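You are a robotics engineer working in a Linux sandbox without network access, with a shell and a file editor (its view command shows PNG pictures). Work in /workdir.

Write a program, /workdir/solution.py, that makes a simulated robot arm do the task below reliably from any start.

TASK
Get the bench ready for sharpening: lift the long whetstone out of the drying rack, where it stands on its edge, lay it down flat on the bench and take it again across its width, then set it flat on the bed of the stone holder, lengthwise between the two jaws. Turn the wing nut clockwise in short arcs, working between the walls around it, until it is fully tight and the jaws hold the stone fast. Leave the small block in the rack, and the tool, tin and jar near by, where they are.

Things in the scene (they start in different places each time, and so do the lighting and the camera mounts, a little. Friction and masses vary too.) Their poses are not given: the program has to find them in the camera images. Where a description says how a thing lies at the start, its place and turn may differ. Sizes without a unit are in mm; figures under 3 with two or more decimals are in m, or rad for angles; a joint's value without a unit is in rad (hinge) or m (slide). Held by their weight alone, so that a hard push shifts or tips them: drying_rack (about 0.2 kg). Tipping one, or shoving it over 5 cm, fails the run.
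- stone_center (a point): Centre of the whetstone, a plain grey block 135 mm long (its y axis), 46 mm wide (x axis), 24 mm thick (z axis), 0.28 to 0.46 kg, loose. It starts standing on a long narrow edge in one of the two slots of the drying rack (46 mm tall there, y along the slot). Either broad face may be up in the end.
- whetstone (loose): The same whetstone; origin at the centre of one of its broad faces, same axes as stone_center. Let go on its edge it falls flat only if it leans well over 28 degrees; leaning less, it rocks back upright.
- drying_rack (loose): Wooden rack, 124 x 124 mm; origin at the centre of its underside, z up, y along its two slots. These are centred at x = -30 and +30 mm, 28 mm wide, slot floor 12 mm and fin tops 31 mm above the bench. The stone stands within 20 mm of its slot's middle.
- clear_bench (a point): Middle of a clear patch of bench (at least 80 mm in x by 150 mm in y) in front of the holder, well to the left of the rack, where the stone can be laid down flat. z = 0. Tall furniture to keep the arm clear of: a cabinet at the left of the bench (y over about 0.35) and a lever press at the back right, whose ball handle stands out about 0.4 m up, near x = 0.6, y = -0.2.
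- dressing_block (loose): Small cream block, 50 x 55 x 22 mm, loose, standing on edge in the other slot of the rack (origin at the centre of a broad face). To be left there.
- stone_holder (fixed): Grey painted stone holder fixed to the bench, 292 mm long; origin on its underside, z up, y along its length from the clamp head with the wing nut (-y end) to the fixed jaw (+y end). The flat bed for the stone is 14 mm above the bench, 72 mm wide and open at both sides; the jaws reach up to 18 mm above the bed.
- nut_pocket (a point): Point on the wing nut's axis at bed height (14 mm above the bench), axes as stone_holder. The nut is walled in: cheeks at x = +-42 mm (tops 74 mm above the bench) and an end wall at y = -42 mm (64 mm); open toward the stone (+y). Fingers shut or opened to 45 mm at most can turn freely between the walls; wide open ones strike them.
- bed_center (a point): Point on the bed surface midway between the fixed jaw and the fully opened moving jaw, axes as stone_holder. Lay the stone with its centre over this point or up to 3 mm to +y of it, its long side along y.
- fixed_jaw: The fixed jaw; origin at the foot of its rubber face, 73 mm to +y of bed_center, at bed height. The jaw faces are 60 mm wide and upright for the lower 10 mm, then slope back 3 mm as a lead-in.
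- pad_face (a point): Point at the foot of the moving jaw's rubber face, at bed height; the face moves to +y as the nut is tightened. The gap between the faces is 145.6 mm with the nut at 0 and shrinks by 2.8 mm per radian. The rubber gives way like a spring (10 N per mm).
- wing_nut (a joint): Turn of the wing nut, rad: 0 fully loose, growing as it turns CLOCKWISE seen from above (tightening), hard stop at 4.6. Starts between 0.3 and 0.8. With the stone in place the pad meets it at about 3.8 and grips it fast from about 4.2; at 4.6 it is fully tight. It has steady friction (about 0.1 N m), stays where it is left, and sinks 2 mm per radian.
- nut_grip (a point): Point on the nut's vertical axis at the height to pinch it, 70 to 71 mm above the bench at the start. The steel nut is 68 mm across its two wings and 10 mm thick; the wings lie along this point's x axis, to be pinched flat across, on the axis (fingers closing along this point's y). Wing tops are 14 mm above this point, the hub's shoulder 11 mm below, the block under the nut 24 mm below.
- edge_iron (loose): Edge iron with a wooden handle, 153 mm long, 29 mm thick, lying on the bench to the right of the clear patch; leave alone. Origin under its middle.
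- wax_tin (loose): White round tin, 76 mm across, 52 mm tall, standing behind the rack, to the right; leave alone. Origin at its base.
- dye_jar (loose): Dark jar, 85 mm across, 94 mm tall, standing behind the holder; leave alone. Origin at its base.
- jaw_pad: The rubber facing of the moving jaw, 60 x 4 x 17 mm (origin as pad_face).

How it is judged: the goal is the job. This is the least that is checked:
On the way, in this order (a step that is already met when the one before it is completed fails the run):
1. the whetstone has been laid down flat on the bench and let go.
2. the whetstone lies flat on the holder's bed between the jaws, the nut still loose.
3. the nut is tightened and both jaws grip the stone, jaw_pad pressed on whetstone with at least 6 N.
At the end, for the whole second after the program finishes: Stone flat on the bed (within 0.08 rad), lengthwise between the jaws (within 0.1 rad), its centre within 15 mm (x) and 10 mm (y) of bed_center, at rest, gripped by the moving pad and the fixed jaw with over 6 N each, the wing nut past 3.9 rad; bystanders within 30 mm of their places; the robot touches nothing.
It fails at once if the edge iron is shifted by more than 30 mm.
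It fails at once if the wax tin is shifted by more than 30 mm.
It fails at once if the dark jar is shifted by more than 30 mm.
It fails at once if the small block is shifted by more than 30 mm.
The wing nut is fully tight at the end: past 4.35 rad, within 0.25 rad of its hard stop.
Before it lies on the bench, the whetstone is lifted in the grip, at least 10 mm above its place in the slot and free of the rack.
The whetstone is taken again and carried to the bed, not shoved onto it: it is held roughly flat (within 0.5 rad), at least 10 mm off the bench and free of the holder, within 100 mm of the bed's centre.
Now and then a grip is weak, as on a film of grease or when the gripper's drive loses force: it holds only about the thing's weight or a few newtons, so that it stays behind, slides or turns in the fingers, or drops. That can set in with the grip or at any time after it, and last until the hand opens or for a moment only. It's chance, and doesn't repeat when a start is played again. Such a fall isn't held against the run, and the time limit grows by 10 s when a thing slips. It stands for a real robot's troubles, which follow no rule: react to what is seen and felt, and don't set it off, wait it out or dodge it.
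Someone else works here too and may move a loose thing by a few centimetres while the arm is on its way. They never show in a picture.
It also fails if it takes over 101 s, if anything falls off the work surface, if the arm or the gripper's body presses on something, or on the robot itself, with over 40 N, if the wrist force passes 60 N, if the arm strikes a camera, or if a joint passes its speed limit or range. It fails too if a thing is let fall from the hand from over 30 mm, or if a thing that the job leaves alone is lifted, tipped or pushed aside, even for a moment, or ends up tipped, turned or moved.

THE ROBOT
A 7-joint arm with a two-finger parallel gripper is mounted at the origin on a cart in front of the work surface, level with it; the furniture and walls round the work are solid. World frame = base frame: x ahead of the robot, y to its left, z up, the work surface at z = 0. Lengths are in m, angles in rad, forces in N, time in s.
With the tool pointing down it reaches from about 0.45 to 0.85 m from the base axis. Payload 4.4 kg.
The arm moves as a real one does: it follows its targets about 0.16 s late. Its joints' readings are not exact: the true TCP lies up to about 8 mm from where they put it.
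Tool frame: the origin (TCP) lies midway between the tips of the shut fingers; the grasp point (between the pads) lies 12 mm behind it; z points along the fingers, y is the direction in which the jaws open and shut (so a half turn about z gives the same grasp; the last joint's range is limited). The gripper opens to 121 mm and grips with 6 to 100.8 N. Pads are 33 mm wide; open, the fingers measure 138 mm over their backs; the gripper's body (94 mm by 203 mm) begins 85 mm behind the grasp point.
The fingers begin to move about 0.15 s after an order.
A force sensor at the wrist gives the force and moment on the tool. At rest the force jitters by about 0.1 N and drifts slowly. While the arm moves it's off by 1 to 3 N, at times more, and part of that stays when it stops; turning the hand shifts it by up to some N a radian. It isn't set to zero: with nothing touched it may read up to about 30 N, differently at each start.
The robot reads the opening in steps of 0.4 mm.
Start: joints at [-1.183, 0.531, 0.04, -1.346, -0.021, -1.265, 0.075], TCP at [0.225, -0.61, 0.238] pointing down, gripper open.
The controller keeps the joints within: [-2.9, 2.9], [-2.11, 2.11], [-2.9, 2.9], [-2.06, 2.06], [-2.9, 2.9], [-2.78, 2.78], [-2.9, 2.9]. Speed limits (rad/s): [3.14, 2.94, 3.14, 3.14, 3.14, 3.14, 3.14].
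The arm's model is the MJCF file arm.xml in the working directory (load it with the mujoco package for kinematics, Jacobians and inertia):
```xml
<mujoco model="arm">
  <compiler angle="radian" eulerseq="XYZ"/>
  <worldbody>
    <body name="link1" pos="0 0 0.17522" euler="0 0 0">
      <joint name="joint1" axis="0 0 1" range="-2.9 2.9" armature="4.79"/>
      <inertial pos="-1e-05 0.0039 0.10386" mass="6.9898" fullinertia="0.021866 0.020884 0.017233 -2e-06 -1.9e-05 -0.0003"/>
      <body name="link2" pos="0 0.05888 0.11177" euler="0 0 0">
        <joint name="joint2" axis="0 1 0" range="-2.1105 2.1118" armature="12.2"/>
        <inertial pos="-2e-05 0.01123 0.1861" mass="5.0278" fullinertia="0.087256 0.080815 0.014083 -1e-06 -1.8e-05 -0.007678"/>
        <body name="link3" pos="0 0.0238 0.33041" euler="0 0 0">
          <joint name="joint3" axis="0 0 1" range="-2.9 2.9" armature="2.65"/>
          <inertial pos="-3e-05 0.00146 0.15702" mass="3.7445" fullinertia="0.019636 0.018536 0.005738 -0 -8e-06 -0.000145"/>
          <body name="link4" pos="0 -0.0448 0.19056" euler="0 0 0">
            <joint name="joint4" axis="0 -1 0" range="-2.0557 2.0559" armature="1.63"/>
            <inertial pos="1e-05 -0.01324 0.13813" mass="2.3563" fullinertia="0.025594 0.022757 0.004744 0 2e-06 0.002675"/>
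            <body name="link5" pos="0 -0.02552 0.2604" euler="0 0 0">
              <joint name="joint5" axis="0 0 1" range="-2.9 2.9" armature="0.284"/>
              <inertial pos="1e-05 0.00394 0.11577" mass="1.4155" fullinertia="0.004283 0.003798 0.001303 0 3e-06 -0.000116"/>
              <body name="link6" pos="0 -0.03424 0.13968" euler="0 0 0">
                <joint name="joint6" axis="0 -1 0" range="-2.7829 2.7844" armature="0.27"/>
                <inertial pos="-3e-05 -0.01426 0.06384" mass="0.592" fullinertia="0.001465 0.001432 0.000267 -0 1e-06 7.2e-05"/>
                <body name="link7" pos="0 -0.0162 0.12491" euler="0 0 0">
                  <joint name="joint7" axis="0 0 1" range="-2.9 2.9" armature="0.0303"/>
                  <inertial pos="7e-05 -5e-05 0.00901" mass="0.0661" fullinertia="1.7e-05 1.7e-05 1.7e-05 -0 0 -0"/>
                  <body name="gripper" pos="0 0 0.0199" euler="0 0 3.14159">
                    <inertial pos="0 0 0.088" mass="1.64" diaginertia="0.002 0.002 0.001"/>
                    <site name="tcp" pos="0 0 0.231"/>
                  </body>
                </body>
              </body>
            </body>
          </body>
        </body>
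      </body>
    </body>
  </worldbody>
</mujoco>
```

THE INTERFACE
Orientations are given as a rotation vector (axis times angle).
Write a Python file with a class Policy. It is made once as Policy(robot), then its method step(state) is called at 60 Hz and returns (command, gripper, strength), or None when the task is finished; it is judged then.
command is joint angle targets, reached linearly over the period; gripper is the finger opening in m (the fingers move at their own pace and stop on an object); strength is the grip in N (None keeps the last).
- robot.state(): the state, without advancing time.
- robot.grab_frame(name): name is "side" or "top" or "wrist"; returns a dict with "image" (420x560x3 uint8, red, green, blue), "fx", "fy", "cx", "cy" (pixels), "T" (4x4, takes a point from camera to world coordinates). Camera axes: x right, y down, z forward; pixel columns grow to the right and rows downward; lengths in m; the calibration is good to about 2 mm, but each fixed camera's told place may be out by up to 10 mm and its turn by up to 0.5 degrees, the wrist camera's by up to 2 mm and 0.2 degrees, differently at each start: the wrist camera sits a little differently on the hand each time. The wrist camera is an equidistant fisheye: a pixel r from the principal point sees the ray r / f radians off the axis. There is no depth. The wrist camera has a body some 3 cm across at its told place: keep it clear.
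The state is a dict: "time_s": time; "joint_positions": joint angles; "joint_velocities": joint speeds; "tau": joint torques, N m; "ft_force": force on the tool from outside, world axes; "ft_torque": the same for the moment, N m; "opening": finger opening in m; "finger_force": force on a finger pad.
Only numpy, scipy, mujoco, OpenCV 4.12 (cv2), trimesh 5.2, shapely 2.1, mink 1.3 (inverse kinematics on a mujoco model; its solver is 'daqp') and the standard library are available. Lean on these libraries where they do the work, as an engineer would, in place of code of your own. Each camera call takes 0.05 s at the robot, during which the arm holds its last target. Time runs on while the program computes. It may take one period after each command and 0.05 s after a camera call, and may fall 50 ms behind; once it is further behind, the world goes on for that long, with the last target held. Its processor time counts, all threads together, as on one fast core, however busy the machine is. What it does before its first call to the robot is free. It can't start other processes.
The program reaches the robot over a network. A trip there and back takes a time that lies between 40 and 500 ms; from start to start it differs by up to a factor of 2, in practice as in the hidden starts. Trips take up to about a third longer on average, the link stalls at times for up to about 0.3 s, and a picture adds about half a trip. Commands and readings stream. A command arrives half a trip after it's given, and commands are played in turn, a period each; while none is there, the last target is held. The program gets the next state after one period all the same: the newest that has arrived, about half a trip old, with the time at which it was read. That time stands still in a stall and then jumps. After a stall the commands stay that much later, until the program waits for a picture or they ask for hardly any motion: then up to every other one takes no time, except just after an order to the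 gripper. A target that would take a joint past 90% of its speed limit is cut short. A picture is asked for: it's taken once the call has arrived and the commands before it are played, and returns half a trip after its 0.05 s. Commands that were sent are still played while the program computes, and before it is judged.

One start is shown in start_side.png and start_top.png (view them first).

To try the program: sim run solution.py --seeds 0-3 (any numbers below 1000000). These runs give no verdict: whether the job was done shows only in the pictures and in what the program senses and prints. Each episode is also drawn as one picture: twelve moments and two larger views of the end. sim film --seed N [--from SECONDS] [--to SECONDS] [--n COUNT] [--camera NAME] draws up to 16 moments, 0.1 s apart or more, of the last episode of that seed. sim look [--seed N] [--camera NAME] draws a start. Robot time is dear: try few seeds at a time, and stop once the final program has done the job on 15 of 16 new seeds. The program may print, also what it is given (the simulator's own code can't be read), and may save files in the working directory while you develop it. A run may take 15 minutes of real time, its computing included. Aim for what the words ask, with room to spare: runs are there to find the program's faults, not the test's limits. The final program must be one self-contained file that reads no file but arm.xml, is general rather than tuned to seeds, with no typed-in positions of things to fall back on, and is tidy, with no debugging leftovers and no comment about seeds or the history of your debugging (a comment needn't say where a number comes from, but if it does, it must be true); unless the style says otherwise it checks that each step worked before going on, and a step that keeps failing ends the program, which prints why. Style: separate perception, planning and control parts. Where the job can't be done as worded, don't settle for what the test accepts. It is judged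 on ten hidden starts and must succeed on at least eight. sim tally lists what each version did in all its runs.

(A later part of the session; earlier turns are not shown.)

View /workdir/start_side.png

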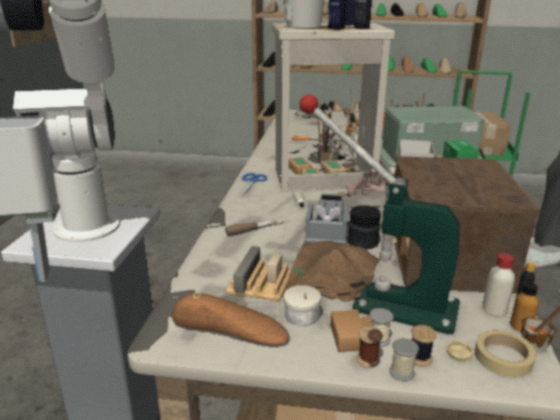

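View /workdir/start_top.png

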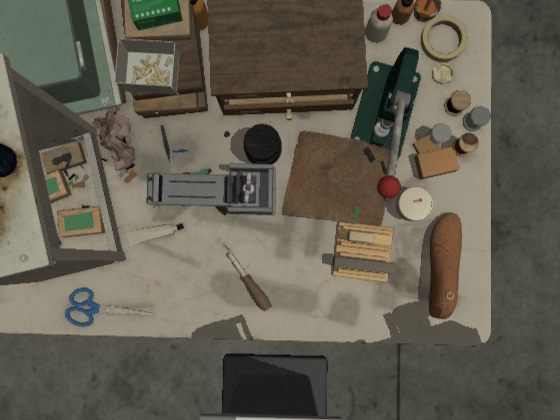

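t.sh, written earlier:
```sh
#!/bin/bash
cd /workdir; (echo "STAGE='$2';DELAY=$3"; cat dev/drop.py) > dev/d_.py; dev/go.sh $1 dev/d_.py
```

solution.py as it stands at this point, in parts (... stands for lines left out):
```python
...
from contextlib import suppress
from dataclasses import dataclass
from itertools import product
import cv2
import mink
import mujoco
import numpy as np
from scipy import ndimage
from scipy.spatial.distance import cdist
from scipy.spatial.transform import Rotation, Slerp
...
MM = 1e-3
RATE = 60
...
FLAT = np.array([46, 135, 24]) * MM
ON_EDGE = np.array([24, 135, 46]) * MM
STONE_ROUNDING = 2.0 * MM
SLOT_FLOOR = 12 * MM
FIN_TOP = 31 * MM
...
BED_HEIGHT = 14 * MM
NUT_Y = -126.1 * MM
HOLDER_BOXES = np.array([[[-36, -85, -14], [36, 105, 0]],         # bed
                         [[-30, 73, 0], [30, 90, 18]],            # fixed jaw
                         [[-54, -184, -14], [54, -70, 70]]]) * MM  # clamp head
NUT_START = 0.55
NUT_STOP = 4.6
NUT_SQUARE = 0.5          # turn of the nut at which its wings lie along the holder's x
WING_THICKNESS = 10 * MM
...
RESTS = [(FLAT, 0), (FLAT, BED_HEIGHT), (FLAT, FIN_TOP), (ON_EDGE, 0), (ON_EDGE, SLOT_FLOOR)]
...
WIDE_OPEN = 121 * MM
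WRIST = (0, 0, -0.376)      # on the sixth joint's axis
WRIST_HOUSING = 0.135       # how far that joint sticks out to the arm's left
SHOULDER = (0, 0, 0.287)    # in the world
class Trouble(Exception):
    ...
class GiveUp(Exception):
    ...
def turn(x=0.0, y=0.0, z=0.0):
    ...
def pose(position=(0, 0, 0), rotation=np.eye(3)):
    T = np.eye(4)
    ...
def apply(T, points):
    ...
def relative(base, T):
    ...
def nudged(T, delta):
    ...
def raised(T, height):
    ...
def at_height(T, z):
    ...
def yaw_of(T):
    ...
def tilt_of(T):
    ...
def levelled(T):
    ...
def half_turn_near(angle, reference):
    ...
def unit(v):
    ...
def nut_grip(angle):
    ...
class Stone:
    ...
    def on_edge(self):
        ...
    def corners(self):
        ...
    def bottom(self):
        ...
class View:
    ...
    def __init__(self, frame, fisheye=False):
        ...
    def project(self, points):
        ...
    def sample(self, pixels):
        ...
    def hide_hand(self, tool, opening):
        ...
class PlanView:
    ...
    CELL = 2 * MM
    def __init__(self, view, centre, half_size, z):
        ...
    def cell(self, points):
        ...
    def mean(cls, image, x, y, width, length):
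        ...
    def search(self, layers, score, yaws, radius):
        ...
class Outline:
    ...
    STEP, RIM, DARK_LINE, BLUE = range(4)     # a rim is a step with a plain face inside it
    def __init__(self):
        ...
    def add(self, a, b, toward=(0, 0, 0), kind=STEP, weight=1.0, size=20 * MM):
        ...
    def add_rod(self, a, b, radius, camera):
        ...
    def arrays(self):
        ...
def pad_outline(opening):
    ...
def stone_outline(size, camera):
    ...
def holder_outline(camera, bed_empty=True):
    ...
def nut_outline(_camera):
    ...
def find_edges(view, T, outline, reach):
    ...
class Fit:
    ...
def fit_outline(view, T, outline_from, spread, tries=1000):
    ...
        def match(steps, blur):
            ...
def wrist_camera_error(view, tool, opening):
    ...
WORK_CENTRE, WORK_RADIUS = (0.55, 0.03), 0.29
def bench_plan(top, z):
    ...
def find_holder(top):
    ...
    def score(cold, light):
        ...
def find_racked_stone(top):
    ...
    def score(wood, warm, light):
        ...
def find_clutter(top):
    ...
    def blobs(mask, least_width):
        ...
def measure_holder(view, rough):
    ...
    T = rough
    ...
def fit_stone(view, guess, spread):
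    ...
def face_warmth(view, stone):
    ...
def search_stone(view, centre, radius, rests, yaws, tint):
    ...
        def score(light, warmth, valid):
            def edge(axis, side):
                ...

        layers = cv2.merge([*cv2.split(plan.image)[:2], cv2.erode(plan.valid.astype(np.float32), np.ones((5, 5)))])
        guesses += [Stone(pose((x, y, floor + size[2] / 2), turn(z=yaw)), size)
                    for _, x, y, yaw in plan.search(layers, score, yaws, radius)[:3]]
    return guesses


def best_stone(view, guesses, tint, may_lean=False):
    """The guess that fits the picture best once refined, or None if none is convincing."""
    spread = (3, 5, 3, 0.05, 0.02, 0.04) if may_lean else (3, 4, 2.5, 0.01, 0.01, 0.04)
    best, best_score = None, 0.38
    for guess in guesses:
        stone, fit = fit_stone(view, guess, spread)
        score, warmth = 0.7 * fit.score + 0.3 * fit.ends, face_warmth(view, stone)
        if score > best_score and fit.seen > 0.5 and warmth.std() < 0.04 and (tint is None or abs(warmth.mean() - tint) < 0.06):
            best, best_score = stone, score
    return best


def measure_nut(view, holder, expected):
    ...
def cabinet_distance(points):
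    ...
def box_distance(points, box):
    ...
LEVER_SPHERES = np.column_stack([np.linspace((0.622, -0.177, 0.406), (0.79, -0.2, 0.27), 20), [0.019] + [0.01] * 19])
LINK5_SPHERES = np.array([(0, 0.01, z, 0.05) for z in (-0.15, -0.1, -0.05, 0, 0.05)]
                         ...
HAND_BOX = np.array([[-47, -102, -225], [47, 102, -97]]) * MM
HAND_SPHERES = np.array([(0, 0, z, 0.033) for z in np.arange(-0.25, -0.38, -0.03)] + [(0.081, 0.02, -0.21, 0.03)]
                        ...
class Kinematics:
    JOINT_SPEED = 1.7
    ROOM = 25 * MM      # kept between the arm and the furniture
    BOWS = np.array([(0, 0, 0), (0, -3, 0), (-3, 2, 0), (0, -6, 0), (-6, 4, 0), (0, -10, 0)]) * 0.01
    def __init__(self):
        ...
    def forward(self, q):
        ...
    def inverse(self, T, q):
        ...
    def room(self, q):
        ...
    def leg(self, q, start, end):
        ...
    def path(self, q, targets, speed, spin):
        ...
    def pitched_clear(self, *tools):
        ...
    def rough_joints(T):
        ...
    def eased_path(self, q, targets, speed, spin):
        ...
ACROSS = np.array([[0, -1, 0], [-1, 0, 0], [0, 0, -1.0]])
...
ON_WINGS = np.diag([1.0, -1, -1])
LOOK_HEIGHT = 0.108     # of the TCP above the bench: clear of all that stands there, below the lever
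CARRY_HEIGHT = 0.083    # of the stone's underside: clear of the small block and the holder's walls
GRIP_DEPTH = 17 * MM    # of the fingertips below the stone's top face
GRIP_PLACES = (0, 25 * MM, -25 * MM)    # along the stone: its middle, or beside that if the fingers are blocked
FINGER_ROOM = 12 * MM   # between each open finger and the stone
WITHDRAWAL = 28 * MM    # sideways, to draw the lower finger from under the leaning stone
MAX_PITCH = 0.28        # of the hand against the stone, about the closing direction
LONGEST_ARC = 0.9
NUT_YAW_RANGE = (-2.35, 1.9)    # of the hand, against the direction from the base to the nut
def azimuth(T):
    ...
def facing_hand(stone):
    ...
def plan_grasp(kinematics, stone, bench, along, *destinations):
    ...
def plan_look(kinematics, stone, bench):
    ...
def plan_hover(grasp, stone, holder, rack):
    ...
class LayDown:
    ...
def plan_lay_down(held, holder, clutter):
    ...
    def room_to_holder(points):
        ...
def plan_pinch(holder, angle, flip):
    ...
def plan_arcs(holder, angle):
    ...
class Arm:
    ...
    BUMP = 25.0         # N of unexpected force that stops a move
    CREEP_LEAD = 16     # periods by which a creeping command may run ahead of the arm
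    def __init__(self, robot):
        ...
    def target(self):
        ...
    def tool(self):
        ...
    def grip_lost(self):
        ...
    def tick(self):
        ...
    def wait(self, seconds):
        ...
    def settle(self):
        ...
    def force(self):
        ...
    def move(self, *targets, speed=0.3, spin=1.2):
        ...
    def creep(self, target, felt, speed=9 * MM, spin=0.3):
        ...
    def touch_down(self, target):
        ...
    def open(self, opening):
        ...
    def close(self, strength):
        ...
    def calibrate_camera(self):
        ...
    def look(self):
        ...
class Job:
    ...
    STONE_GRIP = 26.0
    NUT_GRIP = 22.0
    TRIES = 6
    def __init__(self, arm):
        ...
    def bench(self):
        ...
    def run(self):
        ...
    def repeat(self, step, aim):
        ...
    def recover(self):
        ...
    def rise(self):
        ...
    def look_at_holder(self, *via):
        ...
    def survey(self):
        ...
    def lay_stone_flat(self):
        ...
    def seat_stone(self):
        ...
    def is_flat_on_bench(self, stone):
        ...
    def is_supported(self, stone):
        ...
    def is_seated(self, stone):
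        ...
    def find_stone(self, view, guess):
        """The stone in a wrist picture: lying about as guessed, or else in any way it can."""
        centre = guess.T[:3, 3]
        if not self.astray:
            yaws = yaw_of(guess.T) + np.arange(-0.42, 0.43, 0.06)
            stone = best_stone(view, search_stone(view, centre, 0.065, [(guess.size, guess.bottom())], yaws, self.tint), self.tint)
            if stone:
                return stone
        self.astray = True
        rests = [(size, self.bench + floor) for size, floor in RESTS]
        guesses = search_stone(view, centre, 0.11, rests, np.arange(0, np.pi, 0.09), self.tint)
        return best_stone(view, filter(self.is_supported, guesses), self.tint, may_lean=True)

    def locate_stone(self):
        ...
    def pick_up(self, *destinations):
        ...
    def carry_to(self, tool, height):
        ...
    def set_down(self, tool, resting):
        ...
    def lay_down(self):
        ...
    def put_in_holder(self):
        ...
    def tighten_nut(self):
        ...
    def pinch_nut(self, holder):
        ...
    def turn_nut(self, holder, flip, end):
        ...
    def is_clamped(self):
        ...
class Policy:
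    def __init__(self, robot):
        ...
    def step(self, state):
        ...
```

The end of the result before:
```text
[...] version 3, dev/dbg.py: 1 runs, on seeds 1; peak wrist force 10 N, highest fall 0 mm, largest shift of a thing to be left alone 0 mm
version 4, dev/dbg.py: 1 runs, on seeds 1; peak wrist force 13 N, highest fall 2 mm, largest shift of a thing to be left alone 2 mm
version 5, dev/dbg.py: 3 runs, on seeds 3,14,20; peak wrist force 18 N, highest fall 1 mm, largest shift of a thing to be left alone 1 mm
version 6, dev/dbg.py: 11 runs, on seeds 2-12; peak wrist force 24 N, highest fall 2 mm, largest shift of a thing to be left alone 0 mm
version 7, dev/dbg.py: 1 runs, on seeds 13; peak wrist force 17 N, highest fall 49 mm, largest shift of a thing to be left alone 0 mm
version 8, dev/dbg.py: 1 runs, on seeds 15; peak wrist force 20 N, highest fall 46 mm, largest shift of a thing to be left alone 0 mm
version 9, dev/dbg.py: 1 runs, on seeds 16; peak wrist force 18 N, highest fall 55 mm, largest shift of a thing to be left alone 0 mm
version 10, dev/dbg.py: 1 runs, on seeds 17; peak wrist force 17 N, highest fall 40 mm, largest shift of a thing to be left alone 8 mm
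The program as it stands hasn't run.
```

```bash
cd /workdir && sed -n 912,945p solution.py; cat dev/drop.py; cat dev/suffix.py
```

```bash
cd /workdir && dev/t.sh 16 put_in_holder 0.8
```

```text
        self.mount = relative(self.tool(), view.T)
        self.camera_error = wrist_camera_error(view, self.tool(), self.state["opening"])

    def look(self):
        """A wrist picture with the hand masked out, and the tool pose it was taken from."""
        yield from self.wait(0.2)
        view = View(self.robot.grab_frame("wrist"), fisheye=True)
        tool = view.T @ np.linalg.inv(self.mount)
        view.T[:3, 3] -= tool[:3, :3] @ self.camera_error
        yield from self.tick()
        view.hide_hand(tool, self.state["opening"])
        return view, tool


class Job:
    """The steps of the task, each checked before the next."""

    STONE_GRIP = 26.0
    NUT_GRIP = 22.0
    TRIES = 6

    def __init__(self, arm):
        self.arm = arm
        self.holder = self.clutter = self.rack = None
        self.nut = NUT_START
        self.stone = None           # where the stone is believed to be
        self.tint = None            # its warmth in the wrist camera
        self.taken_from = None      # where it lay before it was last picked up
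        self.laid_down = False      # it was laid on the bench and has not been taken since
        self.times_blocked = 0      # tries in a row at which the fingers could not get round it
        self.held = None            # the stone in the tool frame, while it is in the hand
        self.astray = False         # the stone fell or was not as expected, so it may lie any way

    @property
# test only: open the fingers for a moment, DELAY s after STAGE begins
_P2=Policy
class Policy(_P2):
    t0=None
    def step(self,state):
        r=_P2.step(self,state)
        if r is None:return r
        if self.t0 is None:
            for e in _L['ev']:
                if e[1]==STAGE:self.t0=e[0]+DELAY;self.n=0;break
        elif state['time_s']>self.t0 and self.n<10:
            self.n+=1;self.w=getattr(self,'w',state['opening']);return r[0],self.w+.004,r[2]
        return r


# ---- development logging ----
import pickle as _pk, time as _tm, sys as _sys, os as _os
np.set_printoptions(precision=1, suppress=True, linewidth=170)
_L = dict(frames=[], log=[], fits=[], ev=[])
_now = [0.0]
_View = View.__init__
def _vi(self, frame, fisheye=False):
    _View(self, frame, fisheye); self.idx = len(_L['frames']); _L['frames'].append(dict(frame, fisheye=fisheye, t=_now[0]))
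View.__init__ = _vi
_hh = View.hide_hand
def _h(self, tool, opening):
    _hh(self, tool, opening); _L['frames'][self.idx].update(tool=tool, opening=opening, Tc=self.T.copy())
View.hide_hand = _h
_fo = fit_outline
def fit_outline(view, T, o, spread, tries=1000):
    f = _fo(view, T, o, spread, tries)
    a, b = o(relative(f.T, view.T)[:3, 3]).arrays()[:2]
    g = _sys._getframe(1); names = []
    while g and len(names) < 4: names.append(g.f_code.co_name); g = g.f_back
    _L['fits'].append(dict(idx=view.idx, T0=T, T=f.T, score=f.score, ends=f.ends, seen=f.seen, by=names, a=view.project(apply(f.T, a)), b=view.project(apply(f.T, b))))
    return f
def _wrap(cls, name):
    fn = getattr(cls, name)
    def w(self, *a, **k):
        t = _now[0]; _L['ev'].append((t, name, 'start', None))
        r = yield from fn(self, *a, **k)
        _L['ev'].append((_now[0], name, 'end', r if isinstance(r, (bool, float, np.bool_)) else None))
        return r
    setattr(cls, name, w)
for _n in ('survey','locate_stone','pick_up','check_grip','lay_down','put_in_holder','tighten_nut','is_clamped','recover'):
    if hasattr(Job, _n): _wrap(Job, _n)
for _n in ('creep','close'): _wrap(Arm, _n)
_P = Policy
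class Policy(_P):
    def save(self):
        if not hasattr(self, 'fn'):
            self.fn = '/workdir/data/run_%d_%d.pkl' % (_tm.time() * 1000 % 1e9, _os.getpid()); print('log', self.fn)
        _L['err'] = self.arm.camera_error
        _pk.dump(_L, open(self.fn, 'wb'))
    def step(self, state):
        _now[0] = state['time_s']
        try: r = _P.step(self, state)
        except Exception:
            self.save(); raise
        if r is not None: _L['log'].append((state, r[0].copy(), r[1], r[2]))
        if r is None or len(_L['log']) % 600 == 0: self.save()
        return r
```

```text
seed 16: ran (66.53 s, 0.88 s of it while the program computed)
  peaks : {'wrist_N': 22.66, 'joint_speed': 0.54}
    24.7 s: the fingers lost their hold.
    Done: the stone is clamped, with the nut at 4.60 rad.
1 run
-> s16_1
```

```bash
cd /workdir && cat data/last.txt; python dev/sum.py s16_1; sim tally | tail -3; ls -t *.png | head
```

```text
seed 16: ran (66.53 s, 0.88 s of it while the program computed)
  peaks (forces smoothed over 0.04 s; joint_speed as a share of its limit): {'wrist_N': 22.66, 'joint_speed': 0.54}
  printed:
    log /workdir/data/run_219588136_3172.pkl
    24.7 s: the fingers lost their hold.
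    Done: the stone is clamped, with the nut at 4.60 rad.
seed 16 drawn, picture: /workdir/pics/film_23_16.png
1 run
s16_1 lag 0.35 room 25 looks 10 low: stone 0.57@8 0.50@11 nut 0.57@13 z cl39 cr28 cl6 cr12 cl12 cr26 cr56 WEAK 24.4 24.6
version 10, dev/dbg.py: 1 runs, on seeds 17; peak wrist force 17 N, highest fall 40 mm, largest shift of a thing to be left alone 8 mm
version 11, dev/dbg.py: 1 runs, on seeds 16; peak wrist force 23 N, highest fall 55 mm, largest shift of a thing to be left alone 0 mm
The program as it stands hasn't run.
o.png
o2.png
m2.png
m1.png
start_side.png
start_top.png
```

View /workdir/pics/film_23_16.png

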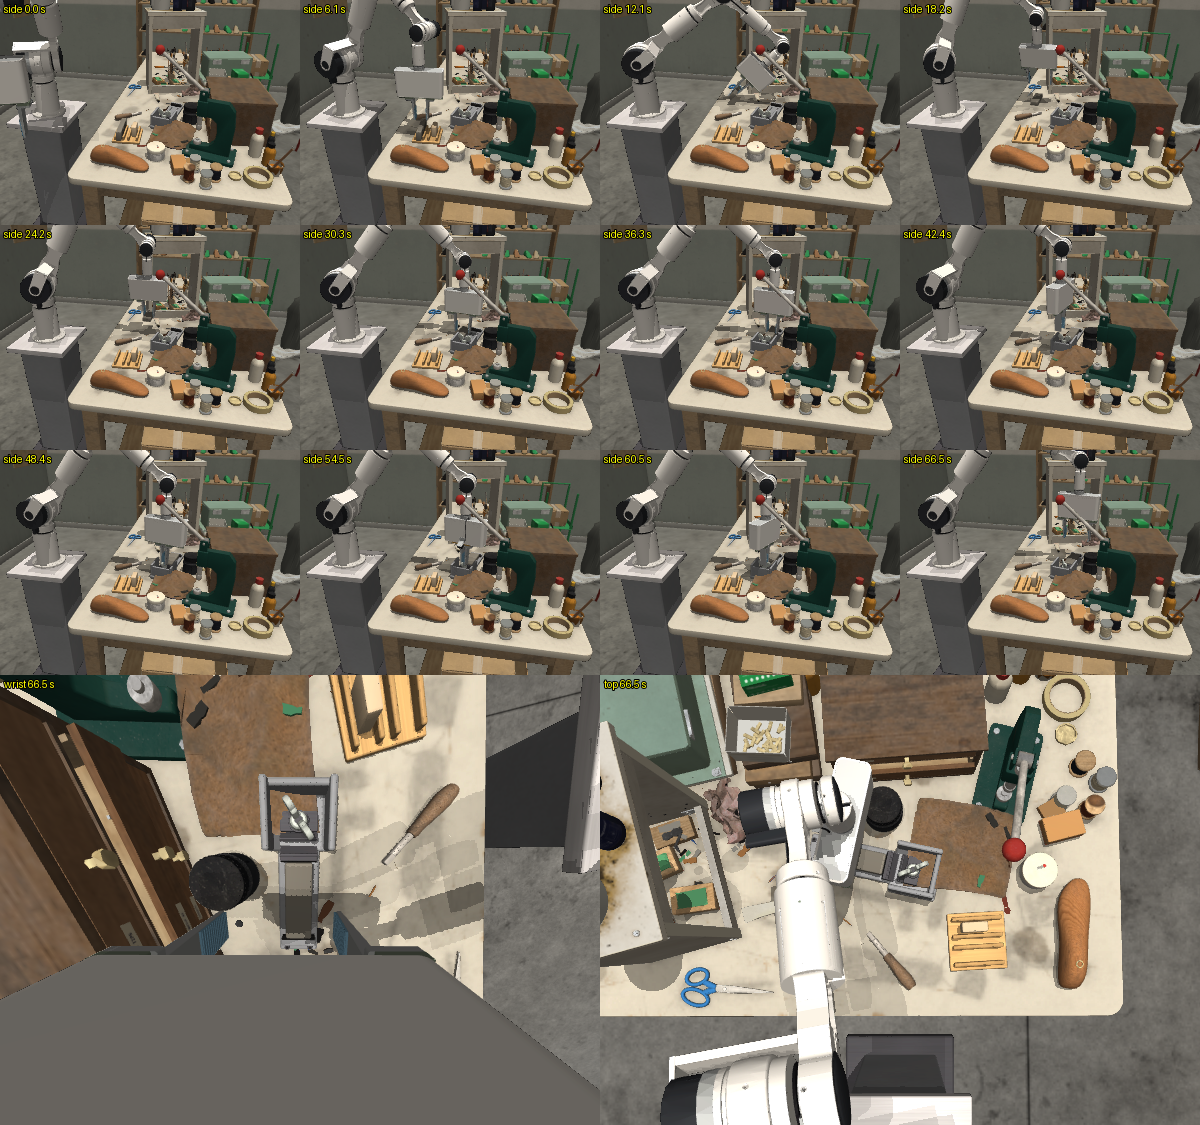

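```bash
cd /workdir && cat dev/sum.py; cat > dev/mv.py <<'E'
import pickle,glob,numpy as np,re
np.set_printoptions(precision=1,suppress=True,linewidth=170)
for f in sorted(glob.glob('data/s*_*.pkl'),key=lambda s:[int(x) for x in re.findall(r'\d+',s)]):
    L=pickle.load(open(f,'rb'))
    ev=[e for e in L['ev'] if e[1] in('locate_stone','pick_up')]
    out=[]
    for i in range(len(L['frames'])):
        fs=[x for x in L['fits'] if x['idx']==i and ('best_stone' in x['by'] or 'pick_up' in x['by'])]
        if fs:
            b=max(fs,key=lambda x:x['score']);fr=L['frames'][i]
            if 'tool' in fr:
                r=np.linalg.solve(b['T'],fr['tool'])[:2,3]*1e3
                out.append(f"{fr['t']:.0f}s{'H' if 'pick_up' in b['by'] else ''}({r[0]:.0f},{r[1]:.0f})")
    print(f[5:-4],' '.join(out))
E
python dev/mv.py; awk 'length>130{print FILENAME": "FNR": "length}' solution.py; python - <<'E'
import ast,re
s=open('/workdir/solution.py').read()
t=ast.parse(s)
names=set()
for n in ast.walk(t):
    if isinstance(n,(ast.FunctionDef,ast.ClassDef)):names.add(n.name)
    if isinstance(n,ast.Name) and isinstance(n.ctx,ast.Store):names.add(n.id)
    if isinstance(n,ast.Attribute) and isinstance(n.ctx,ast.Store):names.add(n.attr)
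    if isinstance(n,ast.alias):names.add(n.asname or n.name)
for n in sorted(names):
    if len(re.findall(r'\b'+re.escape(n)+r'\b',s))<2:print('once',n)
E
```

```text
from lib import *
K=Kinematics()
for n in sys.argv[1:]:
    L=load(n);lg=L['log'];t=np.array([l[0]['time_s'] for l in lg]);at=lambda x:K.forward(lg[min(np.searchsorted(t,x),len(t)-1)][0]['joint_positions'])
    ff=np.array([l[0]['finger_force'] for l in lg]);op=np.array([l[0]['opening'] for l in lg]);cmd=np.array([l[2] for l in lg]);S=np.array([l[3] for l in lg])
    steady=np.r_[np.zeros(12,bool),np.abs(op[12:]-op[:-12])<.001]&(cmd==0)&(op>.005)&(np.roll(cmd,40)==0)
    weak=t[steady&(ff<.7*S)]
    z=[f"{e[1][:2]}{at(e[0])[2,3]*1e3:.0f}" for e in L['ev'] if e[2]=='end' and(e[1]=='creep' or e[1]=='close' and e[3]>.015)]
    q=np.array([l[1] for l in lg]);qm=np.array([l[0]['joint_positions'] for l in lg]);i0=np.argmax(np.abs(q[:,0]-q[0,0])>.3);i1=np.argmax(np.abs(qm[:,0]-q[0,0])>.3)
    best={}
    for x in L['fits']:
        if L['frames'][x['idx']]['fisheye']:
            k=('nut' if 'measure_nut' in x['by'] else 'stone' if 'fit_stone' in x['by'] else 'other',x['idx'])
            if k not in best or x['score']+x['ends']>best[k]['score']+best[k]['ends']:best[k]=x
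    lo=lambda w,f:min(((round(x[f],2),k[1]) for k,x in best.items() if k[0]==w),default=None)
    looks=sum(1 for k in best if k[0]=='stone')
    print(n,f"lag {(i1-i0)/60:.2f} room {min(K.room(x) for x in qm[::10])*1e3:.0f} looks {looks} low: stone",*map(lambda v:'%.2f@%d'%v if v else '-',(lo('stone','score'),lo('stone','ends'))),'nut','%.2f@%d'%lo('nut','score') if lo('nut','score') else '-','z',*z,'WEAK' if len(weak) else '',*(weak[[0,-1]].round(1) if len(weak) else ()))
s1_0 5s(17,36) 6sH(1,-1) 10sH(-0,-0)
s1_1 5s(8,31) 6s(10,11) 7sH(1,-1) 10sH(1,-0) 18s(19,15) 20sH(-0,-1) 23sH(0,-1) 29s(9,16) 53s(19,-2)
s2_0 5s(8,41) 6sH(-0,-1) 18s(16,20) 19s(15,21) 20sH(-0,-1) 31s(15,22) 56s(20,-5)
s3_0 10s(10,41) 12sH(0,1) 15sH(1,-1) 27s(14,20) 28sH(-0,-1) 32sH(0,-1) 40s(13,23) 41sH(0,-1) 45sH(-0,-0) 52s(14,22) 53sH(-0,-1) 57sH(-0,-0) 64s(14,22) 65sH(-0,-1) 69sH(-0,-0) 76s(14,22) 78sH(0,-1) 81sH(-0,-0) 89s(15,22) 90sH(0,-1) 94sH(-0,-0)
s3_1 5s(10,41) 6sH(-0,0) 19s(17,22) 20s(15,22) 22sH(0,-2) 32s(14,23) 57s(19,-6)
s4_0 5s(9,51) 6sH(-0,-1) 18s(17,24) 19s(15,20) 20sH(0,-0) 29s(14,22) 54s(20,-3)
s5_0 6s(7,45) 7sH(-0,-1) 18s(18,21) 19s(15,22) 21sH(-0,-1) 31s(14,24) 55s(20,-6)
s6_0 6s(12,42) 7sH(0,-1) 19s(16,21) 20s(15,21) 21sH(-1,-2) 31s(14,23) 56s(19,-6)
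s7_0 6s(13,53) 7sH(0,-0) 20s(18,23) 20s(15,22) 22sH(0,-1) 32s(15,22) 57s(20,-6)
s8_0 6s(5,43) 7sH(0,-1) 20s(17,21) 20s(15,22) 22sH(-0,-1) 33s(14,24) 58s(20,-4)
s9_0 5s(12,39) 6sH(0,-0) 18s(16,21) 19s(15,21) 20sH(-0,-1) 30s(14,24) 56s(20,-6)
s10_0 5s(15,50) 7sH(0,-0) 11s(20,20) 13s(20,36) 14sH(0,-0) 30s(16,21) 31s(15,21) 32sH(-0,-1) 42s(14,23) 67s(19,-5)
s11_0 5s(12,51) 6sH(-0,-1) 18s(17,22) 19s(15,22) 20sH(-0,-1) 25s(-1,-23) 27sH(-0,-1) 39s(14,23) 64s(20,-7)
s12_0 5s(5,42) 7sH(-0,-1) 18s(17,21) 19s(15,22) 21sH(0,-1) 30s(14,23) 56s(20,-6)
s13_0 5s(11,54) 6s(15,42) 8sH(-0,-2) 13s(-34,-64) 15s(-22,-15) 16s(-23,-55) 18sH(-1,-2) 33s(18,21) 34s(15,21) 35sH(-0,-1) 45s(14,25) 70s(20,-5)
s14_0 10s(14,44) 11sH(1,-1) 15sH(1,-0) 25s(14,19) 27sH(-0,-1) 30sH(0,1) 36s(14,26) 38sH(-0,-1) 41sH(-0,0) 47s(14,24) 49sH(0,-0) 52s(14,20) 54sH(-0,-0) 57sH(-0,1) 63s(15,23) 65sH(-0,-1) 68sH(-0,0) 74s(14,23) 76sH(-0,-1) 79sH(-0,0) 85s(15,20) 87sH(-0,-0) 90sH(-0,1) 97s(15,21) 98sH(-0,-0) 101sH(-0,1) 114s(15,21) 115sH(-0,-1) 118sH(-0,0)
s15_0 5s(12,41) 6sH(0,-1) 12s(4,-57) 13s(-9,-40) 15sH(1,-1) 30s(17,22) 31s(16,21) 32sH(-1,-1) 42s(13,24) 66s(20,-6)
s16_0 5s(11,46) 6sH(0,-0) 18s(17,21) 19s(15,22) 20sH(-0,-1) 26s(31,-38) 28s(-2,-18) 30sH(1,2) 36s(3,-17) 38s(-15,-27) 40sH(2,1) 47s(2,-14) 49sH(0,2) 56s(-18,-17) 58sH(1,2) 65s(-15,-17) 67sH(1,2)
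s16_1 5s(11,46) 6sH(0,-1) 18s(17,21) 19s(15,22) 20sH(-0,-1) 26s(-21,-9) 28sH(-0,-1) 40s(15,22) 65s(19,-4)
s17_0 5s(18,56) 6s(15,42) 7sH(0,-0) 14s(23,22) 15s(-2,33) 17sH(-0,-1) 30s(16,21) 31s(15,21) 33sH(-0,-1) 42s(14,24) 66s(20,-4)
s20_0 10s(13,48) 12sH(1,-1) 15sH(-0,0) 26s(13,22) 27sH(-0,-2) 31sH(-0,-0) 38s(13,25) 63s(18,-5)
solution.py: 634: 131
solution.py: 1066: 131
once Policy
```

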